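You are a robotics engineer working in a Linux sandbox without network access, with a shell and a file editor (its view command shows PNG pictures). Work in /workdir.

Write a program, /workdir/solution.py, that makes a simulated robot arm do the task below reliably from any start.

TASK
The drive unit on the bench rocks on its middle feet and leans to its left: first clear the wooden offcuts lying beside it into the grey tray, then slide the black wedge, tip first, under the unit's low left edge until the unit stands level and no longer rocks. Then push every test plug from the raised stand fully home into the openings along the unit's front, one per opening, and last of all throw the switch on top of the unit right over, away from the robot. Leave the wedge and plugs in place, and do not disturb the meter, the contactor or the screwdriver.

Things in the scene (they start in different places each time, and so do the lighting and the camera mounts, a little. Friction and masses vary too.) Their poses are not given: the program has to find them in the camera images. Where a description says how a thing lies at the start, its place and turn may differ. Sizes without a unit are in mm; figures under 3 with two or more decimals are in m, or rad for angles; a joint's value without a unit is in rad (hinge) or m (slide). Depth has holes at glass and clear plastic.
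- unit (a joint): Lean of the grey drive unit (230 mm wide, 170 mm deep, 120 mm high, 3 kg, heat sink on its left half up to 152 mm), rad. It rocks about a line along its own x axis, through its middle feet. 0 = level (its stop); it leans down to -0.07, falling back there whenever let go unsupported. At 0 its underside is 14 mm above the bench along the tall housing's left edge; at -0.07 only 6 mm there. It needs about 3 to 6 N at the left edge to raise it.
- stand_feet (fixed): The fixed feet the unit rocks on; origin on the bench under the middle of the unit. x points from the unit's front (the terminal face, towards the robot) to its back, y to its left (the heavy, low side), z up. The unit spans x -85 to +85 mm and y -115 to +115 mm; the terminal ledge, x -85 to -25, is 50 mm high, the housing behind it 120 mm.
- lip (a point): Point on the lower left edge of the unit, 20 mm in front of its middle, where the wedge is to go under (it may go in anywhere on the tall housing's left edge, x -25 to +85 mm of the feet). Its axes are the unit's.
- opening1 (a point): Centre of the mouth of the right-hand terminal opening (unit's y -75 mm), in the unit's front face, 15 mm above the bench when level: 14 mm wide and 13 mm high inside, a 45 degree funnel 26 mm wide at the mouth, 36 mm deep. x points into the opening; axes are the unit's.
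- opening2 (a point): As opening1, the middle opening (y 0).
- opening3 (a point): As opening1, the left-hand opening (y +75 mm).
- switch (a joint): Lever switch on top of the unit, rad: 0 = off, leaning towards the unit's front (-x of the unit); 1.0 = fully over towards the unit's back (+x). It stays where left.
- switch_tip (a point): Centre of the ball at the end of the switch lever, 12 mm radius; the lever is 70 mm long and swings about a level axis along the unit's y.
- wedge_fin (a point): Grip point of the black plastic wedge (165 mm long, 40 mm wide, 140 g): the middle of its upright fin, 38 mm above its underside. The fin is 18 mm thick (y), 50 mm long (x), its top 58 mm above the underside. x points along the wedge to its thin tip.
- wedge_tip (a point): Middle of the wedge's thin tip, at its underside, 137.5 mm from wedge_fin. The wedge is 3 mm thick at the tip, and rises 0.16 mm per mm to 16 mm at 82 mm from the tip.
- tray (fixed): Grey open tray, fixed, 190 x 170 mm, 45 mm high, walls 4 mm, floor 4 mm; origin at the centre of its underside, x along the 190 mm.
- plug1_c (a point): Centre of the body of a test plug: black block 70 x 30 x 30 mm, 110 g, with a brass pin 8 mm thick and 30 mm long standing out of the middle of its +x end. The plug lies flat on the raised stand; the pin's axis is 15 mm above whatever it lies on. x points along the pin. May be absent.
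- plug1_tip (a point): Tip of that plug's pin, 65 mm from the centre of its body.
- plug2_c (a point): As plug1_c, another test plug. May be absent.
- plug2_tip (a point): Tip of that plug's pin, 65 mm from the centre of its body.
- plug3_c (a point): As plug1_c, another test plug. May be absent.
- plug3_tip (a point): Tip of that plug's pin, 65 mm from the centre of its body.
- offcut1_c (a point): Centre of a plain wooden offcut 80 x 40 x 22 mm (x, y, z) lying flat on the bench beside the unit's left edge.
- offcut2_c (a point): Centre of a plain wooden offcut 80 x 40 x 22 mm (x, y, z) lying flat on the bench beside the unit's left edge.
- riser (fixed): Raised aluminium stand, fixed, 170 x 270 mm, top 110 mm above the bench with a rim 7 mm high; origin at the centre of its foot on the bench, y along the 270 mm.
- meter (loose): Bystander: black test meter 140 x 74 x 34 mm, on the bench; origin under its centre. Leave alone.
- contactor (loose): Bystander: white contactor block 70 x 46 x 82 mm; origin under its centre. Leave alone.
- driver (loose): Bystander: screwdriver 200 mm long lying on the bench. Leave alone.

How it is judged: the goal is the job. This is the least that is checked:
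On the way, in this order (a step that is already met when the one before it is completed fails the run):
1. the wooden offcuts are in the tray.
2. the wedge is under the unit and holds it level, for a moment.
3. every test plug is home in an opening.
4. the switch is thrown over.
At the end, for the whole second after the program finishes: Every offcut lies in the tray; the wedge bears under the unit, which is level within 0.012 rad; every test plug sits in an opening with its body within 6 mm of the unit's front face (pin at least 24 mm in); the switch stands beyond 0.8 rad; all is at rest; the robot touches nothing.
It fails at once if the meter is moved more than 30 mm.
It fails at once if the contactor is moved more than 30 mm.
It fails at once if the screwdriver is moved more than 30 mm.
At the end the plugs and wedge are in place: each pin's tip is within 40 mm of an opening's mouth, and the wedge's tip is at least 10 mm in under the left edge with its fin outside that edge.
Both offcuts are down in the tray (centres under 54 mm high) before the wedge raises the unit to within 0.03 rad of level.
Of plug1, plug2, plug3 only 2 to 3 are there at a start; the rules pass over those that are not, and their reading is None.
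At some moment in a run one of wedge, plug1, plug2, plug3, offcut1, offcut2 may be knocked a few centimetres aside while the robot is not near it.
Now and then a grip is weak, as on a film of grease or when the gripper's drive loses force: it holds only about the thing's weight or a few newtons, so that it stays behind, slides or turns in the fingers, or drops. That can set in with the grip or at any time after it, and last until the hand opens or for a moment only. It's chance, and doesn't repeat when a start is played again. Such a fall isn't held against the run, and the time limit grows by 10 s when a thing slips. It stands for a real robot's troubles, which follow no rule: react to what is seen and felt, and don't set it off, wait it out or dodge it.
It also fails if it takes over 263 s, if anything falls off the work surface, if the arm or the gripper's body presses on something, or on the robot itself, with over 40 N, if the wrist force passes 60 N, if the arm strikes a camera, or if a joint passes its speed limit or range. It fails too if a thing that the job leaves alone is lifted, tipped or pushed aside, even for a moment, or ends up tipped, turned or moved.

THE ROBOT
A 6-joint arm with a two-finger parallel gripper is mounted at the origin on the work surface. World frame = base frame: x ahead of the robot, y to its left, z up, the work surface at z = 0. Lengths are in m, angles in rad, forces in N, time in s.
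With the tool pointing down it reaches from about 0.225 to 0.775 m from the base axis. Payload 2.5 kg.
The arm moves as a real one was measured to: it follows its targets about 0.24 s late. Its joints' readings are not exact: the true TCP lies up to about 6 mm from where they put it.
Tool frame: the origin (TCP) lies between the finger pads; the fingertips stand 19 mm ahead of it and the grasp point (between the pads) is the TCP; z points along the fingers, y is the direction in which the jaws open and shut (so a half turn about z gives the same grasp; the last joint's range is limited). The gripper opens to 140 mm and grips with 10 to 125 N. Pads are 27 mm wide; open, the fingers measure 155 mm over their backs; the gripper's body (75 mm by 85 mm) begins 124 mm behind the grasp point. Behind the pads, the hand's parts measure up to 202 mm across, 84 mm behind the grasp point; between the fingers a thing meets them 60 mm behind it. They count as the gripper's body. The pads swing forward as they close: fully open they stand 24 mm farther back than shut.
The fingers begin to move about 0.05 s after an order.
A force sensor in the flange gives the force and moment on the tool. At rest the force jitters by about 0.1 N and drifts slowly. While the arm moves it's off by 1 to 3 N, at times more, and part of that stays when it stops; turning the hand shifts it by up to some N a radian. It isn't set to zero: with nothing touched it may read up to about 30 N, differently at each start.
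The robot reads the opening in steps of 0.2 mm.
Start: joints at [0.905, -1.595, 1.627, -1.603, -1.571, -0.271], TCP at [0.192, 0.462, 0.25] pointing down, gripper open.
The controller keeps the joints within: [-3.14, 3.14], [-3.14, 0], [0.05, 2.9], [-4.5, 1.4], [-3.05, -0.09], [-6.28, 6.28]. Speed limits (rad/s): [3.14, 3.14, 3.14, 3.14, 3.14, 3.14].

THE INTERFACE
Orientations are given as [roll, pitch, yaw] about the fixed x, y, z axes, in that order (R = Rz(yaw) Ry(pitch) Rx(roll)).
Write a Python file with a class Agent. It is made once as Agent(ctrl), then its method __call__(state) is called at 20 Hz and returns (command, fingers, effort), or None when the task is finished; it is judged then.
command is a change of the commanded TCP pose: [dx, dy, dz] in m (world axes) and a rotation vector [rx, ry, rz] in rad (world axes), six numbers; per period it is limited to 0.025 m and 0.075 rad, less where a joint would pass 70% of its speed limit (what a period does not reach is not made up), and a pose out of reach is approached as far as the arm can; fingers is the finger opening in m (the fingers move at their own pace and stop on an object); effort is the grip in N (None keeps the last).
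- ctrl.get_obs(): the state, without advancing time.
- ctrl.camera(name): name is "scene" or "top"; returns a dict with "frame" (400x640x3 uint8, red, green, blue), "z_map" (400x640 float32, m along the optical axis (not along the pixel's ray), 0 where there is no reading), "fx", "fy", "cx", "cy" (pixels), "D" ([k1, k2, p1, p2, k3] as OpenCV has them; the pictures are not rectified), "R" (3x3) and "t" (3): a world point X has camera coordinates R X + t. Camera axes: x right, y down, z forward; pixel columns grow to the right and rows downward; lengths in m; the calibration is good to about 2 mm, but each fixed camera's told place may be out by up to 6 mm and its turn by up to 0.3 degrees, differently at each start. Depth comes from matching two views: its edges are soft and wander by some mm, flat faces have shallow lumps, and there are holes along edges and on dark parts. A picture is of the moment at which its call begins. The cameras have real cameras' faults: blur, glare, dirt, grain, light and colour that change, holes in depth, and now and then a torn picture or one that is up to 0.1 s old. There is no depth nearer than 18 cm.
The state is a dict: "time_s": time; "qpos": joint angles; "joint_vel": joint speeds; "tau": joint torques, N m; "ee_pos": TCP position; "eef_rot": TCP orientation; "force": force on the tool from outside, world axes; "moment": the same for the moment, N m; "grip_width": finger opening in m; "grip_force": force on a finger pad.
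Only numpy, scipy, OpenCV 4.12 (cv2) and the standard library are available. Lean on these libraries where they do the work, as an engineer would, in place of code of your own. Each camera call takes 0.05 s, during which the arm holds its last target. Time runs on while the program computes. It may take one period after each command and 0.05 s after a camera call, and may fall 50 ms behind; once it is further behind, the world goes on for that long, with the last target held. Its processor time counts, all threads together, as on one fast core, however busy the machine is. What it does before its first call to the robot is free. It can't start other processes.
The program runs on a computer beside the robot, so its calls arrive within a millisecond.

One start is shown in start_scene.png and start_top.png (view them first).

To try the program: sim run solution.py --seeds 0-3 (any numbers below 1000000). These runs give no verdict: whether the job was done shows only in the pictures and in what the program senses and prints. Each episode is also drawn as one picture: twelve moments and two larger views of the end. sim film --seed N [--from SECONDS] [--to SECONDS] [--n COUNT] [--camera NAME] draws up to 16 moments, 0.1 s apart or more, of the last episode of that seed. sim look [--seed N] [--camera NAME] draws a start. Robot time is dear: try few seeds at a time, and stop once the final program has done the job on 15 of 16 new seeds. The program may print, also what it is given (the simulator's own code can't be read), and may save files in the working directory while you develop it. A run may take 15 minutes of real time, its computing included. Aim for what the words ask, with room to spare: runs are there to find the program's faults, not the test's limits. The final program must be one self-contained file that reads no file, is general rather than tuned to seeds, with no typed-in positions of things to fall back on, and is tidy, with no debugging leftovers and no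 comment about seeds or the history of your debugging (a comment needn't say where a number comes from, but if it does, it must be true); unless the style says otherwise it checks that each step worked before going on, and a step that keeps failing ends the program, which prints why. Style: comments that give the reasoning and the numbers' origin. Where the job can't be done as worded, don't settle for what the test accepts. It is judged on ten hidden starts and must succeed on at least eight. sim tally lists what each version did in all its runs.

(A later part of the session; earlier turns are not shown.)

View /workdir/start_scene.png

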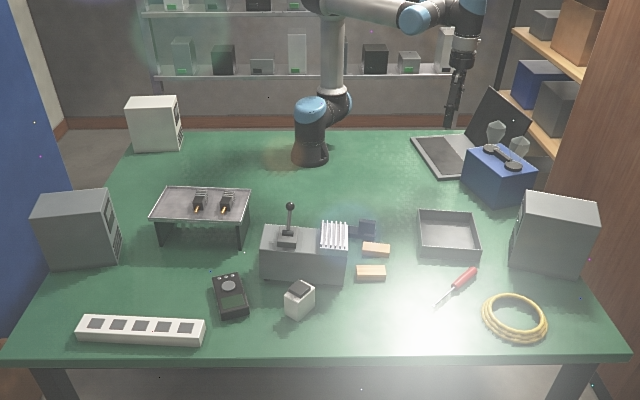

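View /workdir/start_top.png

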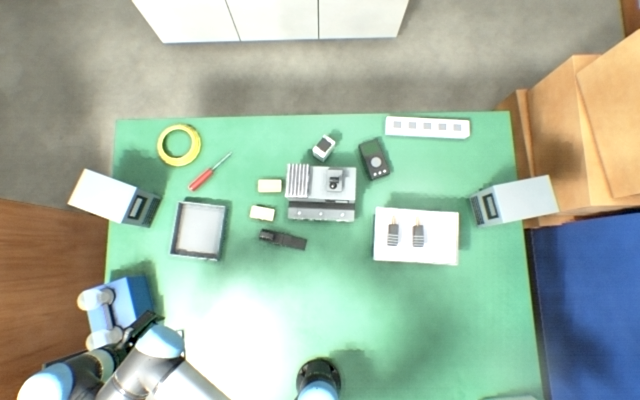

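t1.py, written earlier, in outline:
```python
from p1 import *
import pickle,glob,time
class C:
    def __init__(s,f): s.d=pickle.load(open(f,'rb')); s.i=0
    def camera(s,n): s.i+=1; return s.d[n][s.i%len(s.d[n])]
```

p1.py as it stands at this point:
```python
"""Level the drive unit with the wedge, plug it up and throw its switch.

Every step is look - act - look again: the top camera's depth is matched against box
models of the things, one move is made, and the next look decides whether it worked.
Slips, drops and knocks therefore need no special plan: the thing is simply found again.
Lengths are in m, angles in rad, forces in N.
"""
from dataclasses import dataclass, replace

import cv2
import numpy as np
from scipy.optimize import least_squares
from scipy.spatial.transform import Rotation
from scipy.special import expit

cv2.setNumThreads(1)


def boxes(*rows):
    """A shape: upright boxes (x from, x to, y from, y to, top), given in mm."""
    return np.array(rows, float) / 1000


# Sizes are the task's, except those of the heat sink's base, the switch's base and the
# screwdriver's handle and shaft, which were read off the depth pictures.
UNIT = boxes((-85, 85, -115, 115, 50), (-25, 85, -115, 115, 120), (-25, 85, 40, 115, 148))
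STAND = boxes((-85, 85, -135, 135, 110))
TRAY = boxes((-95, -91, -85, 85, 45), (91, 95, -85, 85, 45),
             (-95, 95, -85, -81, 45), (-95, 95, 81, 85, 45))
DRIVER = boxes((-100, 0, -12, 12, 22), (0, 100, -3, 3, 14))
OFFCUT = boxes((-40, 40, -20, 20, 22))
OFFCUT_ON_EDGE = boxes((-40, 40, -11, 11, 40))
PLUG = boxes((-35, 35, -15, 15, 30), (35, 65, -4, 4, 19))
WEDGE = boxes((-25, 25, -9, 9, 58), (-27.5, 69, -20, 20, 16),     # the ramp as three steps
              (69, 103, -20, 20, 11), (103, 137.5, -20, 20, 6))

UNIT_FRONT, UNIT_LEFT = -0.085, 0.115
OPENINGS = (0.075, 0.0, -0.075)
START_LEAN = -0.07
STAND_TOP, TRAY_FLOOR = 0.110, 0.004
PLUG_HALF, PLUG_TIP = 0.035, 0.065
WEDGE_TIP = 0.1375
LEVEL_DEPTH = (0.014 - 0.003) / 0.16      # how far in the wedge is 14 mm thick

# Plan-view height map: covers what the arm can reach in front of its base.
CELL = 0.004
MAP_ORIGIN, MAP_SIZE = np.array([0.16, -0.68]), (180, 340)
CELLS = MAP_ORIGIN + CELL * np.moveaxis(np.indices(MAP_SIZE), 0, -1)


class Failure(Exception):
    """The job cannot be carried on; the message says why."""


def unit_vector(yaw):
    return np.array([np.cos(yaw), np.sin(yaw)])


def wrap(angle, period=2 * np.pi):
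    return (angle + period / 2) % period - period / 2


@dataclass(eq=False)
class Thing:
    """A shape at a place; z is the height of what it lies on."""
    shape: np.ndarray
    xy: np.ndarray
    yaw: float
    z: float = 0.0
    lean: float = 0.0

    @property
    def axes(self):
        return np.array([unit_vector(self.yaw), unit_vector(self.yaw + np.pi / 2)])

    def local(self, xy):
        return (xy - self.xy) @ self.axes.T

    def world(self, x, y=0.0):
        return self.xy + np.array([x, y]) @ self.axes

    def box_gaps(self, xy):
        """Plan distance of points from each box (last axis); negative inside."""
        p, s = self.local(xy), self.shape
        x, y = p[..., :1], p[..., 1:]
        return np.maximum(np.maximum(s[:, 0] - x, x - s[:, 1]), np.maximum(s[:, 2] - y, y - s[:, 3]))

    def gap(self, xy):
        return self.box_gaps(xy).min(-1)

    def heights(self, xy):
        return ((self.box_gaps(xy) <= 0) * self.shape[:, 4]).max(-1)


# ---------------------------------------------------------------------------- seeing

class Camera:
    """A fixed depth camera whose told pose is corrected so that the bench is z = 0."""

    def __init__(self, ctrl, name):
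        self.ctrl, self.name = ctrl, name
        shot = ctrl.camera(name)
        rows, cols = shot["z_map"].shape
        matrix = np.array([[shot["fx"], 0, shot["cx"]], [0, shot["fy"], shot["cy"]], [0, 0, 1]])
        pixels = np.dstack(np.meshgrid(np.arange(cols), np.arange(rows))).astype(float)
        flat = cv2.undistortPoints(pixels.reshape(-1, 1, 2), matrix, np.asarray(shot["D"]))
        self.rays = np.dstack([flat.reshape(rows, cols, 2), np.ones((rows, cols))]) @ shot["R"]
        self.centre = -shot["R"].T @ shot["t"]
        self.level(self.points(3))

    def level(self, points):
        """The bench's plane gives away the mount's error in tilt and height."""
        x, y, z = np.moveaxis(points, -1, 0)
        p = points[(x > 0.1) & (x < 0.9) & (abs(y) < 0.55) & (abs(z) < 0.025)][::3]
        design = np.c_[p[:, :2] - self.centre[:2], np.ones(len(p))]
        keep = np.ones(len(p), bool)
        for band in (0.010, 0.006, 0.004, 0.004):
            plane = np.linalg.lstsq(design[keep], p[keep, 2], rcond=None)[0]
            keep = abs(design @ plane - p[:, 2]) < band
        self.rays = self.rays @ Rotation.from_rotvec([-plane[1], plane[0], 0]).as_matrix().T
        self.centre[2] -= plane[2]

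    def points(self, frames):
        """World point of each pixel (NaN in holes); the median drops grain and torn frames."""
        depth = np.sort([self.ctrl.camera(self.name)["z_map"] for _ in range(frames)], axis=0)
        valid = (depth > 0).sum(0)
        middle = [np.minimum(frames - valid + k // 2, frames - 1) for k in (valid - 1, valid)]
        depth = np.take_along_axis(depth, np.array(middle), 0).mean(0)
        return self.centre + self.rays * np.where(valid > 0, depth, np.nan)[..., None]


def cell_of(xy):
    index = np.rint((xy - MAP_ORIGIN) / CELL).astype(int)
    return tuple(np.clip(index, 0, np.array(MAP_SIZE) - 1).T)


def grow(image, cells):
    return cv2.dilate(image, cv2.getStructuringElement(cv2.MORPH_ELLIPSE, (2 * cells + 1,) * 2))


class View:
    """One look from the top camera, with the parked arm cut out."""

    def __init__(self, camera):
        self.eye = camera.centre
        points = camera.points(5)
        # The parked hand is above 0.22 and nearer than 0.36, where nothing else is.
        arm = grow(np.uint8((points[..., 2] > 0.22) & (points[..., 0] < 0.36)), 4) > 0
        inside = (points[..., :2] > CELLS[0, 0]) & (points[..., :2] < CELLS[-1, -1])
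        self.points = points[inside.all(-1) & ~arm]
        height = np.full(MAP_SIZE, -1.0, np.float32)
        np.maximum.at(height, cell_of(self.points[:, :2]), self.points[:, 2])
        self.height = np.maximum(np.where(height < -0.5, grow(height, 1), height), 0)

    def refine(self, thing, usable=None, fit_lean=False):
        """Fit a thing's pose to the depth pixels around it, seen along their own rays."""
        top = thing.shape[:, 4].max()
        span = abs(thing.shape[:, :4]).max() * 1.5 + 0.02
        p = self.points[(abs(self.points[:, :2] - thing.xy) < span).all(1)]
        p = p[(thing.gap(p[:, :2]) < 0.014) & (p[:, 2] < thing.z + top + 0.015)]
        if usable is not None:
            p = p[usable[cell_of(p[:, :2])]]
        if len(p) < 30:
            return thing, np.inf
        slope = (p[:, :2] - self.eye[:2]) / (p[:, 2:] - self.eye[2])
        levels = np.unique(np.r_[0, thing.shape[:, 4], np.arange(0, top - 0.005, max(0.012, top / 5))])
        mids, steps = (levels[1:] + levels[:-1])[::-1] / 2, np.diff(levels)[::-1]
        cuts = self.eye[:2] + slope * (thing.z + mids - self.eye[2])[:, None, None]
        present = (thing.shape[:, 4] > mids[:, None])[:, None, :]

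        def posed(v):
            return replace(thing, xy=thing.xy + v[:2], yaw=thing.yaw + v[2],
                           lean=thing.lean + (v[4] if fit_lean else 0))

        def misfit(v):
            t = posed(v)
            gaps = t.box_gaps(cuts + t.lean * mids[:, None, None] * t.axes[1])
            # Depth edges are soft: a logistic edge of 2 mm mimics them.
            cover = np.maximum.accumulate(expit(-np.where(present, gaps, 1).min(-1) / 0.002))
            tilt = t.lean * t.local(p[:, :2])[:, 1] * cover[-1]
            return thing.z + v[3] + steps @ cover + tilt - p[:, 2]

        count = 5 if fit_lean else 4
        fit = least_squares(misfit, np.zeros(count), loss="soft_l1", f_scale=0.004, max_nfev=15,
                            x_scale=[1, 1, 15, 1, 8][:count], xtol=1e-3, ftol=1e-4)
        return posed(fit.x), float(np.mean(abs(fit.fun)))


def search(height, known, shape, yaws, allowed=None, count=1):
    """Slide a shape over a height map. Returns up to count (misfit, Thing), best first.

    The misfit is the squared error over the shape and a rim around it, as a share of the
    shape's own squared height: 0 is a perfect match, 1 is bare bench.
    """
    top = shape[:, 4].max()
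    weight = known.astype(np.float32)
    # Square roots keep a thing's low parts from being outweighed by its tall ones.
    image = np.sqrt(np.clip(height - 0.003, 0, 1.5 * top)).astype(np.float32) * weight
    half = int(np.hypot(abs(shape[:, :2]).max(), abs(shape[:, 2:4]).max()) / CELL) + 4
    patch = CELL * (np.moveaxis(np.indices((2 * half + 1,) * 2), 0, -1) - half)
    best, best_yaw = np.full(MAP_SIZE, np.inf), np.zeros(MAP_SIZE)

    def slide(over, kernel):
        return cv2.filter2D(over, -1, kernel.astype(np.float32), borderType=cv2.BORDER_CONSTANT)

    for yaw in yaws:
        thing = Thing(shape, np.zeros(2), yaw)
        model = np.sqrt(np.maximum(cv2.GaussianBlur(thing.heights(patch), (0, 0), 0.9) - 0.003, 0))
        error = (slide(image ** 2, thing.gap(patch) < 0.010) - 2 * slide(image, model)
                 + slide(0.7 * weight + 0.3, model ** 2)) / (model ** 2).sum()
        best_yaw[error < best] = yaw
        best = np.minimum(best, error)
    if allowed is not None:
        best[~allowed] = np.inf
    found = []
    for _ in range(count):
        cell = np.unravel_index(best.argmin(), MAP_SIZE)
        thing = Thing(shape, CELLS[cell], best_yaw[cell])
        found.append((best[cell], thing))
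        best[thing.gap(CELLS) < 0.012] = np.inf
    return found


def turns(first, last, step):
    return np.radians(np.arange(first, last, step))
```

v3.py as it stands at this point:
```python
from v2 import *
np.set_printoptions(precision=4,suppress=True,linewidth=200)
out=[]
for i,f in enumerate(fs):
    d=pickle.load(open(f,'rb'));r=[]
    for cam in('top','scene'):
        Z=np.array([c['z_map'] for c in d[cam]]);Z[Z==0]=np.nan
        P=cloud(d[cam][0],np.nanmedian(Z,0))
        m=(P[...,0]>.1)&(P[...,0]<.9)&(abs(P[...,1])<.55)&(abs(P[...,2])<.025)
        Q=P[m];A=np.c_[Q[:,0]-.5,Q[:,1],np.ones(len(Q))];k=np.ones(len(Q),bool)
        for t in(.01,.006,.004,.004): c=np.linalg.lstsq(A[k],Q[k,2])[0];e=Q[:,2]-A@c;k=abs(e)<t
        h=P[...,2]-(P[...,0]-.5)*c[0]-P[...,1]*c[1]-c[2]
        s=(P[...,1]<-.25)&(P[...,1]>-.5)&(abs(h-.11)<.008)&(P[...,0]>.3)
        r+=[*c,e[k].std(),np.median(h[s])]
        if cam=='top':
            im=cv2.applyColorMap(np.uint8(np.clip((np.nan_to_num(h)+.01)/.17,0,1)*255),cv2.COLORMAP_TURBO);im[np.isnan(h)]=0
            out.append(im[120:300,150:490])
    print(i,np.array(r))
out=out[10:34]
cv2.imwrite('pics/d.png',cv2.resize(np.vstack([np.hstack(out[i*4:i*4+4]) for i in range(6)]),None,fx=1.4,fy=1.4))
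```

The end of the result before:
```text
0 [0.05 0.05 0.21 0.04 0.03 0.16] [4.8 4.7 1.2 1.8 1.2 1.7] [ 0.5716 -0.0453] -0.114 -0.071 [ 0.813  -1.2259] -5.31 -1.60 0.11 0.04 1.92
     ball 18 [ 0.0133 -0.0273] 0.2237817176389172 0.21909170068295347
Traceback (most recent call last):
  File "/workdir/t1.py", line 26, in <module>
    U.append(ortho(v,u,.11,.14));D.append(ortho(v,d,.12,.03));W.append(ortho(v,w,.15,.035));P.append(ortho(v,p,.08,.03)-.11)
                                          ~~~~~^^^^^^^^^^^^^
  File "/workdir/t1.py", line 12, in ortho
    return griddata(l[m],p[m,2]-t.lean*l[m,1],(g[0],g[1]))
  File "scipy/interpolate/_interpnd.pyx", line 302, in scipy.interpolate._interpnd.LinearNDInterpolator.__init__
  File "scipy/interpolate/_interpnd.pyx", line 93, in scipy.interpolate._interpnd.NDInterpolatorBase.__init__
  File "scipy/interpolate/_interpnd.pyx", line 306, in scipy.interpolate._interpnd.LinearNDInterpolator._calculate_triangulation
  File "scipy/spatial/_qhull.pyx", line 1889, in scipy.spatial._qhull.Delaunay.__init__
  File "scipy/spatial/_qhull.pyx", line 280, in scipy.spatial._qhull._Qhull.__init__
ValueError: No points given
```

```bash
cd /workdir; sed -i 's/x_scale=\[1, 1, 15, 1, 8\]/x_scale=[0.004, 0.004, 0.06, 0.004, 0.03]/' p1.py; OMP_NUM_THREADS=1 python3 t1.py
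```

```text
0 [0.05 0.05 0.21 0.04 0.03 0.16] [4.8 4.7 1.2 1.8 1.2 1.7] [ 0.5716 -0.0453] -0.114 -0.071 [ 0.1492 -0.7053] 1.90 -1.60 0.12 0.04 1.95
     ball 18 [ 0.0133 -0.0273] 0.2237817176389172 0.21909170068295347
1 [0.06 0.04 0.21 0.06 0.03 0.13] [4.2 4.3 2.  1.9 1.2 1.9] [0.659  0.0143] 0.107 -0.076 [ 0.1527 -0.6806] 1.55 -1.57 -0.02 0.03 1.92
     ball 22 [ 0.0034 -0.0283] 0.22019208123233747 0.21422466288143474
2 [0.05 0.05 0.21 0.09 0.03 0.14] [4.3 4.4 1.8 5.5 inf 1.8] [0.6086 0.0194] -0.102 -0.078 [0.16  0.676] 4.36 -0.93 -0.07 0.03 1.87
     ball 19 [ 0.0054 -0.0314] 0.2185788056317266 0.2145356920287899
Traceback (most recent call last):
  File "/workdir/t1.py", line 26, in <module>
    U.append(ortho(v,u,.11,.14));D.append(ortho(v,d,.12,.03));W.append(ortho(v,w,.15,.035));P.append(ortho(v,p,.08,.03)-.11)
                                          ~~~~~^^^^^^^^^^^^^
  File "/workdir/t1.py", line 12, in ortho
    return griddata(l[m],p[m,2]-t.lean*l[m,1],(g[0],g[1]))
  File "scipy/interpolate/_interpnd.pyx", line 302, in scipy.interpolate._interpnd.LinearNDInterpolator.__init__
  File "scipy/interpolate/_interpnd.pyx", line 93, in scipy.interpolate._interpnd.NDInterpolatorBase.__init__
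  File "scipy/interpolate/_interpnd.pyx", line 306, in scipy.interpolate._interpnd.LinearNDInterpolator._calculate_triangulation
  File "scipy/spatial/_qhull.pyx", line 1889, in scipy.spatial._qhull.Delaunay.__init__
  File "scipy/spatial/_qhull.pyx", line 280, in scipy.spatial._qhull._Qhull.__init__
ValueError: No points given
```

```bash
cd /workdir; python3 - <<'E'
s=open('p1.py').read()
a=s.index("    for yaw in yaws:");b=s.index("    if allowed is not None:")
s=s[:a]+'''    for yaw in yaws:
        thing = Thing(shape, np.zeros(2), yaw)
        model = np.sqrt(np.maximum(cv2.GaussianBlur(thing.heights(patch), (0, 0), 0.9) - 0.003, 0))
        error = 1 + (slide(image ** 2, thing.gap(patch) < 0.010) - 2 * slide(image, model)
                     - 0.7 * slide(1 - weight, model ** 2)) / (model ** 2).sum()
        best_yaw[error < best] = yaw
        best = np.minimum(best, error)
'''+s[b:]
open('p1.py','w').write(s)
E
OMP_NUM_THREADS=1 python3 t1.py
```

```text
0 [0.05 0.05 0.78 0.04 0.22 0.16] [4.8 4.7 6.1 1.8 2.3 1.7] [ 0.5716 -0.0453] -0.114 -0.071 [0.7004 0.3767] 5.67 -1.60 0.12 0.04 2.06
     ball 18 [ 0.0133 -0.0273] 0.2237817176389172 0.21909170068295347
1 [0.06 0.04 0.8  0.06 0.18 0.13] [4.2 4.3 4.7 1.9 1.8 1.9] [0.659  0.0143] 0.107 -0.076 [0.7344 0.3468] 5.99 -1.57 -0.02 0.03 2.02
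     ball 22 [ 0.0034 -0.0283] 0.22019208123233747 0.21422466288143474
2 [0.05 0.05 0.81 0.09 0.2  0.14] [4.3 4.4 5.6 1.8 2.1 1.8] [0.6086 0.0194] -0.102 -0.078 [0.6995 0.375 ] 5.70 -1.10 -0.07 0.04 1.99
     ball 19 [ 0.0054 -0.0314] 0.2185788056317266 0.2145356920287899
3 [0.06 0.05 0.8  0.09 0.09 0.16] [4.8 5.  4.8 1.7 2.1 1.7] [ 0.6409 -0.043 ] -0.090 -0.077 [0.7139 0.3352] 5.75 -1.31 -0.09 0.03 2.04
     ball 21 [ 0.0097 -0.028 ] 0.22263532824984567 0.21779066901152505
4 [0.05 0.05 0.75 0.05 0.21 0.1 ] [4.5 3.6 5.  1.9 2.9 2. ] [ 0.5622 -0.0748] 0.023 -0.075 [0.6544 0.4069] 2.40 -1.36 -0.20 0.03 2.08
     ball 21 [ 0.0065 -0.0271] 0.21977737519953955 0.21446230719931622
5 [0.06 0.05 0.81 0.1  0.21 0.16] [4.2 4.9 6.3 2.1 1.9 1.7] [0.5966 0.0342] -0.054 -0.069 [0.7048 0.378 ] 5.68 -1.48 0.30 0.03 2.07
     ball 21 [ 0.0061 -0.0313] 0.21854143914651214 0.2135061600783097
6 [0.05 0.05 0.76 0.05 0.15 0.16] [4.6 4.8 5.3 2.1 2.  2.3] [ 0.5652 -0.0152] 0.067 -0.080 [0.7598 0.3389] 5.62 -1.41 -0.18 0.03 2.08
     ball 25 [ 0.004  -0.0295] 0.22113485364030083 0.21604769330515705
7 [0.05 0.05 0.79 0.09 0.12 0.13] [4.2 4.1 6.2 2.1 1.9 2. ] [ 0.5863 -0.0326] -0.026 -0.080 [0.7352 0.3057] 5.76 -1.44 -0.16 0.03 2.06
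     ball 22 [ 0.0094 -0.0265] 0.22166655897468113 0.2166248565216522
8 [0.05 0.04 0.75 0.06 0.2  0.11] [4.2 4.2 3.1 2.3 1.9 2.1] [0.63   0.0321] -0.062 -0.072 [0.6775 0.3192] 6.04 -1.55 0.13 0.03 2.11
     ball 21 [ 0.0122 -0.0304] 0.22266042822053755 0.21739536662904455
9 [0.06 0.05 0.84 0.05 0.25 0.09] [ 4.1  3.9 10.   1.9  2.1  2. ] [0.5983 0.0032] 0.071 -0.074 [0.7231 0.3048] 5.50 -1.60 0.23 0.03 2.05
     ball 20 [ 0.012  -0.0273] 0.2243594848663064 0.21901560935091008
10 [0.05 0.05 0.75 0.06 0.16 0.15] [ 4.5  3.9 10.2  1.8  1.8  2. ] [0.626  0.0283] -0.076 -0.065 [0.6937 0.3837] 5.55 -1.36 0.04 0.03 1.98
     ball 20 [ 0.0032 -0.0321] 0.22125941494672152 0.21507868918445752
11 [0.06 0.05 0.77 0.07 0.11 0.16] [4.4 4.6 5.9 2.1 2.1 2.2] [ 0.6442 -0.0486] -0.087 -0.067 [0.7229 0.2937] 5.22 -1.53 0.25 0.03 2.04
     ball 17 [ 0.0009 -0.0303] 0.21615406875495125 0.21178390727551957
12 [0.06 0.05 0.81 0.06 0.18 0.11] [4.9 4.5 6.2 1.9 2.7 1.8] [ 0.5755 -0.0668] -0.113 -0.075 [0.6057 0.3734] 2.57 -1.41 -0.17 0.03 2.07
     ball 18 [ 0.0111 -0.0271] 0.22306764655945344 0.2177431544327759
13 [0.05 0.05 0.76 0.08 0.11 0.1 ] [5.  4.  5.1 2.  2.  1.9] [ 0.6228 -0.0513] -0.055 -0.083 [0.6928 0.3776] 5.59 -1.82 0.50 0.03 1.99
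     ball 22 [ 0.0115 -0.0276] 0.2230990793527281 0.2184166853134812
14 [0.05 0.05 0.77 0.11 0.19 0.16] [4.4 3.8 3.3 2.1 2.8 1.7] [0.6076 0.0326] -0.105 -0.078 [0.6371 0.4087] 2.51 -1.84 0.10 0.03 1.97
     ball 20 [ 0.0028 -0.0314] 0.21837672411311515 0.21373770468010803
15 [0.05 0.05 0.78 0.08 0.24 0.1 ] [4.5 4.3 3.1 1.8 2.3 1.9] [0.5931 0.0342] 0.097 -0.079 [0.6797 0.3442] 6.03 -1.31 -0.06 0.03 1.99
     ball 22 [ 0.0065 -0.0323] 0.21816927776001815 0.21426290176657528
16 [0.05 0.05 0.75 0.07 0.14 0.14] [4.3 4.2 2.9 2.  1.9 1.8] [ 0.5931 -0.0881] -0.035 -0.078 [0.7328 0.3341] 5.89 -1.64 -0.06 0.03 1.97
     ball 21 [ 0.0063 -0.0271] 0.22026269642886986 0.21497785339196634
17 [0.05 0.05 0.79 0.1  0.22 0.12] [4.7 4.2 3.1 2.1 2.9 2.8] [ 0.634  -0.0659] -0.043 -0.075 [0.655  0.3951] 2.46 -1.51 -2.99 0.03 1.84
     ball 23 [ 0.0023 -0.0293] 0.21821913723840503 0.21342835587800985
18 [0.05 0.05 0.78 0.05 0.18 0.15] [4.3 4.3 4.3 1.9 2.8 2.2] [0.6306 0.0073] -0.104 -0.074 [0.6785 0.3579] 5.27 -1.37 -0.11 0.03 1.89
     ball 20 [ 0.0067 -0.0318] 0.22056882775521514 0.21587417015023264
19 [0.06 0.05 0.79 0.11 0.25 0.09] [4.4 4.2 5.1 1.9 2.1 2. ] [ 0.6314 -0.0323] -0.100 -0.081 [0.7255 0.3346] 5.66 -1.33 0.21 0.03 1.96
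     ball 19 [ 0.0107 -0.0273] 0.21966753652725557 0.21532440535800507
20 [0.05 0.05 0.79 0.08 0.13 0.14] [4.9 4.4 6.3 2.1 2.1 1.7] [ 0.5719 -0.0167] 0.009 -0.077 [0.7    0.3173] 5.43 -1.77 0.17 0.03 1.97
     ball 23 [ 0.0022 -0.0276] 0.21858214635911688 0.2140076026186499
21 [0.05 0.05 0.81 0.08 0.19 0.17] [4.6 4.6 2.7 2.  2.6 2.5] [ 0.5682 -0.0675] -0.092 -0.074 [0.6526 0.3657] 2.48 -1.56 3.06 0.03 2.00
     ball 24 [ 0.0123 -0.0281] 0.22322658100971338 0.2185973633228361
22 [0.05 0.05 0.77 0.05 0.28 0.13] [4.6 3.4 3.2 2.4 3.9 2.4] [ 0.5915 -0.0823] 0.041 -0.074 [0.8751 0.4268] -0.20 -1.61 3.05 0.03 2.12
     ball 19 [ 0.012  -0.0266] 0.2210447134171365 0.21659101912360204
23 [0.05 0.05 0.78 0.06 0.17 0.14] [4.5 4.5 4.9 2.  2.7 1.8] [ 0.6039 -0.0416] -0.094 -0.070 [0.6148 0.3716] 2.37 -1.44 -0.23 0.04 2.05
     ball 18 [ 0.0117 -0.0295] 0.22216729475429942 0.21642535391889423
24 [0.05 0.05 0.76 0.07 0.22 0.08] [4.5 4.6 5.  2.  2.2 1.9] [ 0.5755 -0.0014] -0.000 -0.076 [0.7146 0.354 ] 5.64 -1.67 0.20 0.03 2.03
     ball 16 [ 0.0085 -0.0283] 0.22070118233120262 0.21563845906143592
25 [0.06 0.04 0.79 0.06 0.15 0.14] [4.1 3.9 2.7 1.8 2.1 1.6] [ 0.591 -0.072] -0.033 -0.081 [0.6954 0.3242] 5.74 -1.41 -0.17 0.03 1.92
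     ball 14 [ 0.0019 -0.0306] 0.21874629405331514 0.2141966323009638
26 [0.06 0.05 0.79 0.07 0.21 0.1 ] [4.1 4.2 4.5 1.8 2.9 1.8] [ 0.578  -0.0235] -0.035 -0.083 [0.666  0.3591] 2.76 -1.75 0.22 0.03 1.91
     ball 21 [ 0.0136 -0.0268] 0.22029492292238917 0.21471681524841857
27 [0.06 0.05 0.74 0.07 0.16 0.12] [4.5 4.7 8.  2.1 1.9 1.5] [0.6123 0.0021] 0.052 -0.072 [0.74   0.3382] 5.82 -1.63 -0.19 0.03 1.88
     ball 18 [ 0.0072 -0.0298] 0.2218148680253862 0.2166430594624597
28 [0.06 0.05 0.8  0.07 0.12 0.17] [4.  3.9 4.  2.3 2.2 2. ] [ 0.6162 -0.0101] -0.108 -0.077 [0.6864 0.3867] 5.55 -1.79 0.19 0.03 1.98
     ball 19 [ 0.0063 -0.0287] 0.22186239032240618 0.21671874107844297
29 [0.06 0.06 0.73 0.08 0.2  0.13] [4.4 4.8 5.7 1.9 2.5 1.8] [ 0.646  -0.0226] -0.054 -0.081 [0.7038 0.3198] 5.86 -1.83 -0.26 0.03 2.02
     ball 18 [ 0.0012 -0.0276] 0.2188757039654441 0.215079436709236
30 [0.05 0.05 0.79 0.12 0.21 0.16] [4.6 4.9 4.8 1.9 3.1 7.9] [ 0.6175 -0.0536] 0.020 -0.069 [0.6619 0.3626] 2.83 -1.48 2.99 0.03 1.98
     ball 15 [ 0.0132 -0.0336] 0.22246191587331587 0.21748257273064386
31 [0.06 0.05 0.83 0.08 0.13 0.12] [4.1 4.6 5.4 2.  2.2 1.9] [0.5771 0.0295] -0.045 -0.079 [0.7285 0.3498] 6.08 -1.72 0.24 0.03 1.93
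     ball 19 [ 0.0162 -0.0274] 0.2236185077242847 0.2193271277348506
32 [0.06 0.05 0.77 0.08 0.22 0.13] [4.3 5.1 3.4 2.1 2.7 4.5] [ 0.626  -0.0359] -0.005 -0.081 [0.6691 0.4039] 2.42 -1.47 -3.04 0.03 1.94
     ball 18 [ 0.0022 -0.0268] 0.2185488441420267 0.21296333776759127
33 [0.05 0.05 0.79 0.06 0.16 0.14] [4.4 4.4 6.1 1.9 1.9 1.9] [0.6228 0.0493] -0.055 -0.074 [0.6839 0.3835] 5.81 -1.74 0.17 0.03 1.94
     ball 25 [ 0.0043 -0.0318] 0.2190288823653932 0.21439761113678937
U x [ 41.  57.  75.  93. 110. 126. 139. 145. 146. 147. 147. 146. 146. 147. 146. 146. 146. 146. 147. 147. 147. 147. 147. 146. 146. 146. 143.  94.  53.  51.  50.  50.  50.  50.  50.  51.  51.  50.  47.
  29.   8.   6.   5.   6.]
U y [ 32.  53.  84. 112. 135. 146. 146. 147. 147. 146. 146. 146. 147. 146. 147. 146. 146. 145. 131. 122. 120. 120. 120. 119. 120. 120. 120. 119. 120. 123. 130. 137. 138. 138. 138. 138. 138. 138. 138.
 137. 129. 122. 120. 121. 120. 120. 120. 119. 113.  94.  62.  29.   8.  -8. -10. -10.]
U sw [ 20.  34.  51.  68.  85. 100. 113. 124. 130. 136. 138. 138. 139. 141. 146. 151. 156. 164. 175. 182. 178. 165. 135. 122. 120. 120. 119. 109.  53.  50.  50.  50.  50.  49.  50.  50.  50.  50.  48.
  29.   1.  -3.  -3.  -3.]
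D [ 0. -0. -0.  1.  3.  5.  7.  7.  7.  7.  7.  7.  6.  6.  6.  6.  5.  6.  6.  6.  6.  6.  5.  8. 15. 21. 23. 23. 23. 23. 23. 24. 24. 24. 24. 24. 24. 24. 24. 24. 24. 24. 23. 20. 13.  3.  0. -0.] [-0.  0.  1.  3.  5.  9. 13. 17. 21. 23. 24. 23. 22. 19. 11.  3.  0.  0. -0. -0.]
W [-0. -1.  1.  2.  4.  5.  6.  6.  7.  8.  9.  9. 10. 11. 12. 13. 13. 14. 14. 15. 16. 15. 16. 16. 17. 38. 55. 57. 57. 57. 56. 57. 57. 56. 52. 42. 29. 16.  6.  1. -0. -0.  1.  0.  0.  1.  0.  1.  2.
  0.  1.  2.  3.  3.  4.  4.  4.  4.  4.  3.] [-1. -1. -0.  1.  4.  8. 14. 21. 31. 42. 51. 56. 56. 54. 45. 33. 21. 14. 10.  5.  2.  0.  0.  0.]
P [ -1.  -1.   0.   0.   3.   6.   9.  11.  12.  12.  12.  13.  13.  14.  17.  22.  26.  28.  29.  30.  29.  30.  29.  29.  29.  29.  30.  30.  30.  30.  30.  30.  30.  30.  30.  29.  30.  27.  20.
  11.   4.   1.   1.  -0.  -0.   0.  -0.  -0.  -2. -10. -28. -54. -78. -98.] [-0. -0.  0. -0.  0.  1.  4. 12. 23. 28. 28. 29. 30. 30. 30. 30. 30. 29. 29. 28. 28. 25. 22. 18. 14. 11.  8.  5.  3.  1.]
```

```bash
cd /workdir; python3 - <<'E'
s=open('p1.py').read()
s=s.replace('''UNIT = boxes((-85, 85, -115, 115, 50), (-25, 85, -115, 115, 120), (-25, 85, 40, 115, 148))''','''UNIT = boxes((-85, 85, -115, 115, 50), (-25, 85, -115, 115, 120),
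             (-25, 85, 45, 115, 147), (5, 75, -72, -18, 138))''')
s=s.replace('''DRIVER = boxes((-100, 0, -12, 12, 22), (0, 100, -3, 3, 14))''','''DRIVER = boxes((-50, 50, -12, 12, 24), (50, 150, -3, 3, 15))''')
s=s.replace('''(-95, 95, 81, 85, 45))''','''(-95, 95, 81, 85, 45), (-95, 95, -85, 85, 4))''')
s=s.replace('''    def heights(self, xy):
        return ((self.box_gaps(xy) <= 0) * self.shape[:, 4]).max(-1)
''','''    def cover(self, xy):
        """How far each box (last axis) covers points, with edges as soft as the depth's."""
        edges = expit((self.local(xy)[..., None, [0, 0, 1, 1]] - self.shape[:, :4]) / 0.002)
        return (edges[..., 0] - edges[..., 1]) * (edges[..., 2] - edges[..., 3])

    def turned(self, angle):
        return replace(self, yaw=self.yaw + angle)
''')
s=s.replace('''            gaps = t.box_gaps(cuts + t.lean * mids[:, None, None] * t.axes[1])
            # Depth edges are soft: a logistic edge of 2 mm mimics them.
            cover = np.maximum.accumulate(expit(-np.where(present, gaps, 1).min(-1) / 0.002))
''','''            cover = t.cover(cuts + t.lean * mids[:, None, None] * t.axes[1])
            cover = np.maximum.accumulate(np.minimum((cover * present).sum(-1), 1))
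''')
s=s.replace("cover = np.maximum.accumulate(np.minimum((cover * present).sum(-1), 1))","cover = np.maximum.accumulate((cover * present).max(-1))")
s=s.replace("cv2.GaussianBlur(thing.heights(patch), (0, 0), 0.9)","(thing.cover(patch) * shape[:, 4]).max(-1)")
s=s.replace('''        p = p[(thing.gap(p[:, :2]) < 0.014) & (p''','''        # The same pixels serve both ways round, so that the two misfits can be compared.
        near = np.minimum(thing.gap(p[:, :2]), thing.turned(np.pi).gap(p[:, :2])) < 0.014
        p = p[near & (p''')
open('p1.py','w').write(s)
E
cat > t2.py <<'E'
from t1 import *
ims=[];T=[]
for i,f in enumerate(fs):
    c=C(f);cam=Camera(c,'top');v=View(cam);k=np.ones(MAP_SIZE,bool)
    (e,u),=search(v.height,k,UNIT,turns(-40,41,5));u,r=v.refine(replace(u,lean=-.07),fit_lean=True)
    (e2,s),=search(v.height,k,STAND,turns(-90,90,6));s,r2=v.refine(s)
    (e3,t),=search(v.height,k,TRAY,turns(-90,90,4));t,r3=v.refine(t)
    ds=[(e,*v.refine(d.turned(a))) for e,d in search(v.height,k,DRIVER,turns(0,360,10),count=2) for a in(0,np.pi)]
    ps=[(e,*v.refine(replace(d,z=.11).turned(a),s.gap(CELLS)<-.008)) for e,d in search(v.height-.11,s.gap(CELLS)<-.008,PLUG,turns(0,360,15),s.gap(CELLS)<0,count=4) for a in(0,np.pi)]
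    # screws in colour
    img=np.mean([x['frame'] for x in c.d['top']],0).mean(-1)
    xy=cam.centre[:2]+cam.rays[...,:2]*((.05-cam.centre[2])/cam.rays[...,2:]);l=u.local(xy)
    th=img-cv2.medianBlur(img.astype('f4'),5);sc=[]
    for y in OPENINGS:
        m=np.hypot(l[...,0]+.067,l[...,1]-y)<.011;w=np.where(m,th,0);w=np.maximum(w-.3*w.max(),0);sc.append((l*w[...,None]).sum((0,1))/w.sum()-[0,y])
    print(i,'%.2f %.4f %.3f'%(e3,r3,u.lean),'|',' '.join('%.2f/%.1f/%.1f'%(e,r*1e3,wrap(d.yaw)) for e,d,r in ds),'|',' '.join('%.2f/%.1f/%.1f'%(e,r*1e3,wrap(d.yaw)) for e,d,r in ps),(np.array(sc).T.ravel()*1e3).round(1))
    T.append(ortho(v,t,.11,.1))
    im=cv2.applyColorMap(np.uint8(np.clip(v.height/.06,0,1)*255),cv2.COLORMAP_TURBO);im[abs(t.gap(CELLS))<.002]=255;ims.append(im[::-1,::-1])
T=np.nanmedian(T,0);print((T[::3,100]*1e3).round(),(T[110,::3]*1e3).round())
cv2.imwrite('pics/d.png',cv2.resize(np.vstack([np.hstack(ims[i*3:i*3+3]) for i in range(3)]),None,fx=1.8,fy=1.8))
E
OMP_NUM_THREADS=1 python3 t2.py
```

View /workdir/pics/d.png

```text
0 0.89 0.0032 -0.059 | 0.20/3.2/2.5 0.20/2.1/-0.6 0.30/3.3/2.7 0.30/3.3/-0.4 | 0.16/1.6/0.1 0.16/2.5/-3.0 0.26/2.0/-0.0 0.26/2.6/3.1 0.31/0.9/2.6 0.31/0.9/-0.5 0.31/1.2/2.3 0.31/1.2/-0.9 [-66.7 -65.7 -66.1   6.6   6.3   5.9]
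1 0.84 0.0031 -0.065 | 0.17/3.4/-0.3 0.17/3.7/2.8 0.30/7.7/-3.0 0.30/6.2/0.2 | 0.11/1.8/-0.0 0.11/2.5/3.1 0.14/2.2/0.1 0.14/2.9/-3.1 0.16/1.7/-0.2 0.16/2.3/3.0 0.31/1.3/2.4 0.31/1.3/-0.7 [-67.1 -66.7 -65.9   4.4   5.3   5. ]
2 0.88 0.0040 -0.064 | 0.18/3.4/-0.6 0.18/3.5/2.5 0.32/7.4/-3.0 0.32/5.9/0.2 | 0.13/1.7/-0.1 0.13/2.5/3.1 0.24/2.0/0.2 0.24/2.5/-3.0 0.31/1.1/1.6 0.31/1.1/-1.6 0.31/1.0/1.5 0.31/1.0/-1.7 [-67.3 -68.6 -68.2   2.9   3.9   3.6]
3 0.87 0.0038 -0.062 | 0.10/3.4/-0.5 0.10/3.8/2.6 0.31/6.4/-3.1 0.31/5.5/0.1 | 0.16/1.4/-0.1 0.16/2.4/3.0 0.16/1.7/0.1 0.16/2.5/-3.1 0.22/1.8/0.2 0.22/2.7/-3.0 0.31/0.9/1.7 0.31/0.9/-1.5 [-65.2 -65.3 -64.8   6.7   6.2   6.7]
4 0.82 0.0032 -0.059 | 0.19/2.5/2.3 0.19/1.8/-0.8 0.33/7.1/-0.0 0.33/5.8/-3.1 | 0.11/1.7/-0.2 0.11/2.4/3.0 0.15/2.0/-0.1 0.15/2.7/3.0 0.31/1.1/-1.7 0.31/1.1/1.4 0.32/1.2/-1.1 0.32/1.2/2.1 [-62.3 -63.  -62.4   6.2   6.    6.3]
5 0.87 0.0033 -0.057 | 0.20/3.0/-0.6 0.20/3.5/2.5 0.30/4.3/3.0 0.30/3.5/-0.2 | 0.16/1.6/-0.1 0.16/2.3/3.1 0.17/1.6/0.3 0.17/2.5/-2.8 0.18/1.6/0.0 0.18/2.5/-3.1 0.31/1.1/0.5 0.31/1.1/-2.6 [-66.1 -67.  -66.7   3.5   5.2   5.8]
6 0.84 0.0032 -0.066 | 0.14/1.8/-0.7 0.14/2.8/2.5 0.28/7.8/-0.2 0.28/6.3/3.0 | 0.17/1.7/-0.1 0.17/2.1/3.1 0.18/2.2/-0.2 0.18/2.8/3.0 0.18/1.8/-0.2 0.18/2.9/2.9 0.31/inf/2.4 0.31/inf/-0.8 [-67.  -66.5 -65.8   0.5   1.6   1.7]
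7 0.86 0.0039 -0.066 | 0.09/2.6/-0.5 0.09/3.7/2.6 0.31/3.6/3.0 0.31/3.5/-0.2 | 0.14/2.2/3.0 0.14/1.8/-0.2 0.19/2.1/3.1 0.19/1.7/-0.1 0.19/1.6/-0.4 0.19/2.2/2.8 0.31/inf/-2.6 0.31/inf/0.5 [-67.2 -67.  -66.    4.2   5.8   5.6]
8 0.87 0.0034 -0.059 | 0.19/2.8/-0.2 0.19/3.7/2.9 0.34/6.7/3.1 0.34/5.7/-0.1 | 0.12/2.5/-3.0 0.12/1.8/0.1 0.16/1.8/0.2 0.16/2.7/-3.0 0.19/1.5/-0.0 0.19/2.6/3.1 0.31/1.3/1.0 0.31/1.3/-2.2 [-63.7 -62.3 -62.4   2.    3.6   3.9]
9 0.90 0.0039 -0.062 | 0.23/3.6/-0.8 0.23/3.8/2.4 0.31/7.7/-3.0 0.31/6.2/0.2 | 0.11/1.7/0.2 0.11/2.6/-2.9 0.15/1.5/-0.1 0.15/2.3/3.0 0.31/1.0/0.2 0.31/1.0/-2.9 0.31/1.2/2.7 0.31/1.2/-0.4 [-65.9 -65.8 -65.7   5.7   6.2   5.6]
10 0.83 0.0030 -0.056 | 0.16/1.8/-0.7 0.16/2.9/2.4 0.32/4.7/2.9 0.32/3.7/-0.4 | 0.11/1.8/0.0 0.11/2.5/-3.1 0.18/1.9/0.4 0.18/2.6/-2.8 0.31/0.8/-0.0 0.31/0.8/3.1 0.32/1.3/-3.0 0.32/1.3/0.1 [-64.9 -64.8 -64.7   0.4   1.4   1.2]
11 0.79 0.0031 -0.056 | 0.12/2.0/-1.1 0.12/3.2/2.1 0.32/6.3/-3.0 0.32/5.3/0.2 | 0.17/2.2/0.3 0.17/2.8/-2.9 0.19/1.9/0.2 0.19/2.4/-2.9 0.31/inf/2.6 0.31/inf/-0.5 0.31/1.3/0.6 0.31/1.3/-2.6 [-68.8 -67.8 -67.    3.8   3.5   3.7]
12 0.84 0.0032 -0.061 | 0.16/2.8/2.6 0.16/2.0/-0.6 0.31/4.7/2.9 0.31/4.0/-0.3 | 0.13/1.7/-0.2 0.13/2.3/3.0 0.14/2.1/0.0 0.14/2.5/-3.1 0.19/1.8/-0.2 0.19/2.8/3.0 0.31/1.2/-0.6 0.31/1.1/2.6 [-66.3 -66.6 -65.9   2.1   3.    3.2]
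13 0.90 0.0036 -0.069 | 0.10/2.7/-0.7 0.10/3.7/2.4 0.30/3.5/-0.3 0.30/3.9/2.9 | 0.12/1.7/0.5 0.12/2.4/-2.6 0.18/1.8/0.4 0.18/2.3/-2.7 0.19/2.4/-3.0 0.19/1.9/0.1 0.31/inf/2.6 0.31/inf/-0.5 [-65.3 -65.3 -65.9   5.1   6.1   6.4]
14 0.81 0.0032 -0.061 | 0.18/1.9/-0.6 0.18/2.8/2.5 0.28/3.6/2.8 0.28/3.6/-0.4 | 0.14/1.5/0.1 0.14/2.2/-3.0 0.21/1.7/0.1 0.21/2.4/-3.1 0.31/inf/2.4 0.31/inf/-0.8 0.31/0.8/2.3 0.31/0.8/-1.0 [-64.5 -64.4 -64.3   2.1   3.2   3.4]
15 0.86 0.0038 -0.069 | 0.22/2.9/-0.2 0.22/3.4/2.9 0.31/4.6/2.9 0.31/3.8/-0.2 | 0.10/1.8/-0.1 0.10/2.6/3.1 0.18/1.5/0.2 0.18/2.4/-2.9 0.31/1.2/0.3 0.31/1.2/-2.9 0.31/inf/0.8 0.31/inf/-2.4 [-63.4 -63.1 -65.3   2.8   3.1   3.7]
16 0.81 0.0029 -0.066 | 0.15/1.8/-0.4 0.15/2.7/2.8 0.31/6.3/-2.9 0.31/5.1/0.2 | 0.11/1.7/-0.1 0.11/2.5/3.1 0.17/1.7/-0.2 0.17/2.1/3.0 0.31/0.9/-0.1 0.31/0.9/3.0 0.31/1.0/-1.0 0.31/1.0/2.2 [-66.3 -65.5 -66.2   5.6   7.    6.5]
17 0.85 0.0033 -0.063 | 0.21/2.6/2.5 0.21/2.0/-0.6 0.32/4.4/3.0 0.32/4.0/-0.2 | 0.13/2.5/-3.0 0.13/1.8/0.1 0.13/1.5/-0.0 0.13/2.5/3.1 0.30/1.3/1.7 0.30/1.3/-1.4 0.31/1.1/1.0 0.31/1.1/-2.1 [-65.9 -65.8 -64.9  -0.5   0.8   0.4]
18 0.87 0.0040 -0.061 | 0.17/2.4/-1.0 0.17/2.7/2.1 0.30/7.5/0.1 0.30/6.0/-3.0 | 0.16/2.0/-0.1 0.16/2.6/3.0 0.24/1.7/-0.1 0.24/2.6/3.0 0.31/1.2/1.1 0.31/1.2/-2.0 0.31/1.2/-3.1 0.31/1.2/0.4 [-68.3 -66.9 -66.7   0.4   1.6   1.6]
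19 0.85 0.0033 -0.069 | 0.23/2.5/-0.6 0.23/3.3/2.5 0.31/6.6/-3.1 0.31/5.3/0.0 | 0.11/1.8/0.2 0.11/2.7/-2.9 0.21/1.7/-0.0 0.21/2.4/3.1 0.31/inf/0.8 0.31/inf/-2.4 0.32/1.0/1.8 0.32/1.0/-1.3 [-64.6 -64.9 -64.3   1.6   1.7   3.6]
20 0.90 0.0042 -0.060 | 0.10/2.0/-0.8 0.10/2.9/2.3 0.29/4.5/3.0 0.29/3.7/-0.2 | 0.16/1.5/0.2 0.16/2.4/-2.9 0.18/1.9/-0.0 0.18/2.8/3.1 0.23/2.4/-3.0 0.23/1.8/0.1 0.31/1.2/2.8 0.31/1.2/-0.3 [-66.6 -66.2 -65.6   2.7   3.4   3.8]
21 0.88 0.0032 -0.061 | 0.18/2.7/2.5 0.18/1.9/-0.6 0.31/4.5/2.9 0.31/3.8/-0.2 | 0.16/1.5/-0.1 0.16/2.2/3.1 0.17/1.9/0.0 0.17/2.3/3.1 0.20/1.9/0.0 0.20/2.5/-3.1 0.31/1.3/2.3 0.31/1.3/-0.9 [-63.1 -61.9 -63.1   4.8   5.9   5.5]
22 0.78 0.0029 -0.060 | 0.27/4.4/2.9 0.27/4.1/-0.2 0.31/2.5/-0.3 0.31/3.7/2.8 | 0.10/1.6/-0.0 0.10/2.2/3.1 0.22/2.3/3.0 0.22/2.0/-0.1 0.31/inf/0.8 0.31/inf/-2.4 0.31/1.0/2.4 0.31/1.0/-0.8 [-63.2 -63.4 -63.3   5.8   6.3   6. ]
23 0.89 0.0031 -0.057 | 0.16/2.8/2.3 0.16/1.8/-0.8 0.32/4.3/3.0 0.32/3.6/-0.2 | 0.16/1.7/-0.2 0.16/2.4/2.9 0.21/1.7/0.0 0.21/2.6/-3.1 0.31/0.9/2.8 0.31/0.9/-0.3 0.31/1.1/0.8 0.31/1.1/-2.4 [-63.5 -63.  -62.9   2.4   1.7   1.9]
24 0.82 0.0032 -0.060 | 0.21/3.0/-0.6 0.21/3.6/2.5 0.30/7.5/2.9 0.30/6.0/-0.2 | 0.09/1.7/0.2 0.09/2.4/-2.9 0.10/1.6/0.3 0.10/2.5/-2.9 0.25/2.1/0.2 0.25/2.8/-3.0 0.31/inf/1.0 0.31/inf/-2.1 [-64.4 -64.3 -63.7   6.2   6.9   7.3]
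25 0.87 0.0036 -0.064 | 0.12/2.2/-0.5 0.12/3.2/2.6 0.32/6.7/-3.1 0.32/5.8/0.1 | 0.15/1.5/-0.2 0.15/2.5/3.0 0.18/1.8/-0.3 0.18/2.4/2.8 0.31/1.0/-1.7 0.31/1.0/1.5 0.32/0.8/1.5 0.32/0.8/-1.6 [-64.1 -63.8 -63.1   2.7   3.    3.8]
26 0.85 0.0033 -0.071 | 0.20/2.7/2.8 0.20/1.9/-0.4 0.30/6.5/-3.0 0.30/5.3/0.2 | 0.11/1.6/0.2 0.11/2.1/-2.9 0.18/1.6/0.3 0.18/2.4/-2.9 0.31/0.9/2.3 0.31/0.9/-0.8 0.31/inf/2.6 0.31/inf/-0.5 [-62.8 -63.  -63.5   4.7   5.1   5.2]
27 0.84 0.0030 -0.057 | 0.14/3.1/-0.5 0.14/3.6/2.7 0.33/6.4/-3.1 0.33/5.5/-0.0 | 0.14/1.5/-0.2 0.14/2.5/3.0 0.18/1.8/-0.1 0.18/2.4/3.0 0.22/1.9/0.1 0.22/2.6/-3.1 0.30/1.1/-1.3 0.30/1.1/1.8 [-67.7 -66.9 -67.3   3.3   3.4   4.1]
28 0.89 0.0038 -0.061 | 0.13/3.5/-0.7 0.13/3.9/2.4 0.29/6.7/-0.2 0.29/5.3/2.9 | 0.19/1.9/0.2 0.19/2.6/-3.0 0.19/1.7/0.0 0.19/2.5/-3.1 0.31/1.3/0.8 0.31/1.3/-2.3 0.31/inf/0.8 0.31/inf/-2.4 [-64.3 -63.7 -62.6   3.7   4.5   4.4]
29 0.87 0.0031 -0.069 | 0.20/3.6/-0.4 0.20/4.2/2.8 0.30/3.5/-0.4 0.30/3.5/2.7 | 0.14/1.7/-0.3 0.14/2.7/2.9 0.16/1.4/-0.2 0.16/2.1/2.9 0.19/2.2/0.0 0.19/2.7/3.1 0.31/1.2/0.8 0.31/1.2/-2.3 [-65.  -64.4 -64.4   5.4   6.    6.1]
30 0.84 0.0031 -0.054 | 0.21/3.0/2.8 0.21/1.9/-0.3 0.31/6.8/3.0 0.31/5.6/-0.1 | 0.13/1.8/-0.1 0.13/2.4/3.1 0.16/2.5/3.0 0.16/2.1/-0.1 0.22/2.1/0.0 0.22/2.7/3.1 0.31/1.2/2.5 0.31/1.2/-0.7 [-65.2 -64.9 -63.9  -1.2   0.7  -0.4]
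31 0.89 0.0038 -0.065 | 0.12/2.5/-0.2 0.12/3.3/2.9 0.29/6.7/-2.9 0.29/5.5/0.2 | 0.10/1.7/0.0 0.10/2.2/-3.1 0.14/1.9/0.2 0.14/2.3/-2.9 0.18/1.8/0.3 0.18/2.2/-2.9 0.31/inf/1.0 0.31/inf/-2.1 [-64.7 -64.3 -64.    4.9   5.4   5.7]
32 0.85 0.0032 -0.067 | 0.20/2.7/2.4 0.20/1.7/-0.8 0.30/7.1/-0.2 0.30/5.8/3.0 | 0.10/2.4/0.1 0.10/2.8/-3.1 0.20/1.8/0.2 0.20/2.8/-3.0 0.28/2.5/3.1 0.28/2.1/-0.0 0.31/inf/2.4 0.31/inf/-0.8 [-67.7 -66.8 -66.9   4.    3.6   4.2]
33 0.84 0.0032 -0.060 | 0.14/2.1/-0.5 0.14/3.1/2.7 0.36/3.4/-1.2 0.36/3.7/1.9 | 0.16/1.8/0.2 0.16/2.5/-3.0 0.21/1.7/-0.1 0.21/2.5/3.0 0.31/1.2/2.3 0.31/1.2/-0.8 0.31/1.1/1.2 0.31/1.1/-2.0 [-66.  -66.6 -66.8   3.    3.6   4.4]
[ 0.  1.  2.  5. 13. 20. 21. 11.  6.  4.  3.  3.  3.  3.  3.  3.  3.  4.  3.  3.  3.  3.  4.  4.  4.  4.  3.  3.  3.  3.  3.  3.  3.  3.  3.  3.  3.  3.  3.  3.  3.  2.  2.  3.  3.  3.  2.  3.  3.
  3.  3.  3.  3.  3.  2.  3.  3.  3.  3.  3.  3.  3.  3.  3.  4.  5.  8. 16. 20. 12.  5.  2.  0. -1.] [ 9. 14. 19. 24. 29. 30. 23.  9.  5.  4.  3.  4.  4.  3.  3.  3.  3.  3.  3.  3.  3.  3.  3.  3.  3.  3.  3.  3.  3.  3.  3.  3.  3.  3.  3.  2.  2.  3.  2.  3.  2.  3.  3.  3.  3.  3.  3.  3.  3.
  3.  3.  3.  3.  3.  4.  6.  9. 14. 19. 25. 29. 23.  4.  1.  0.  0. -0.]
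```

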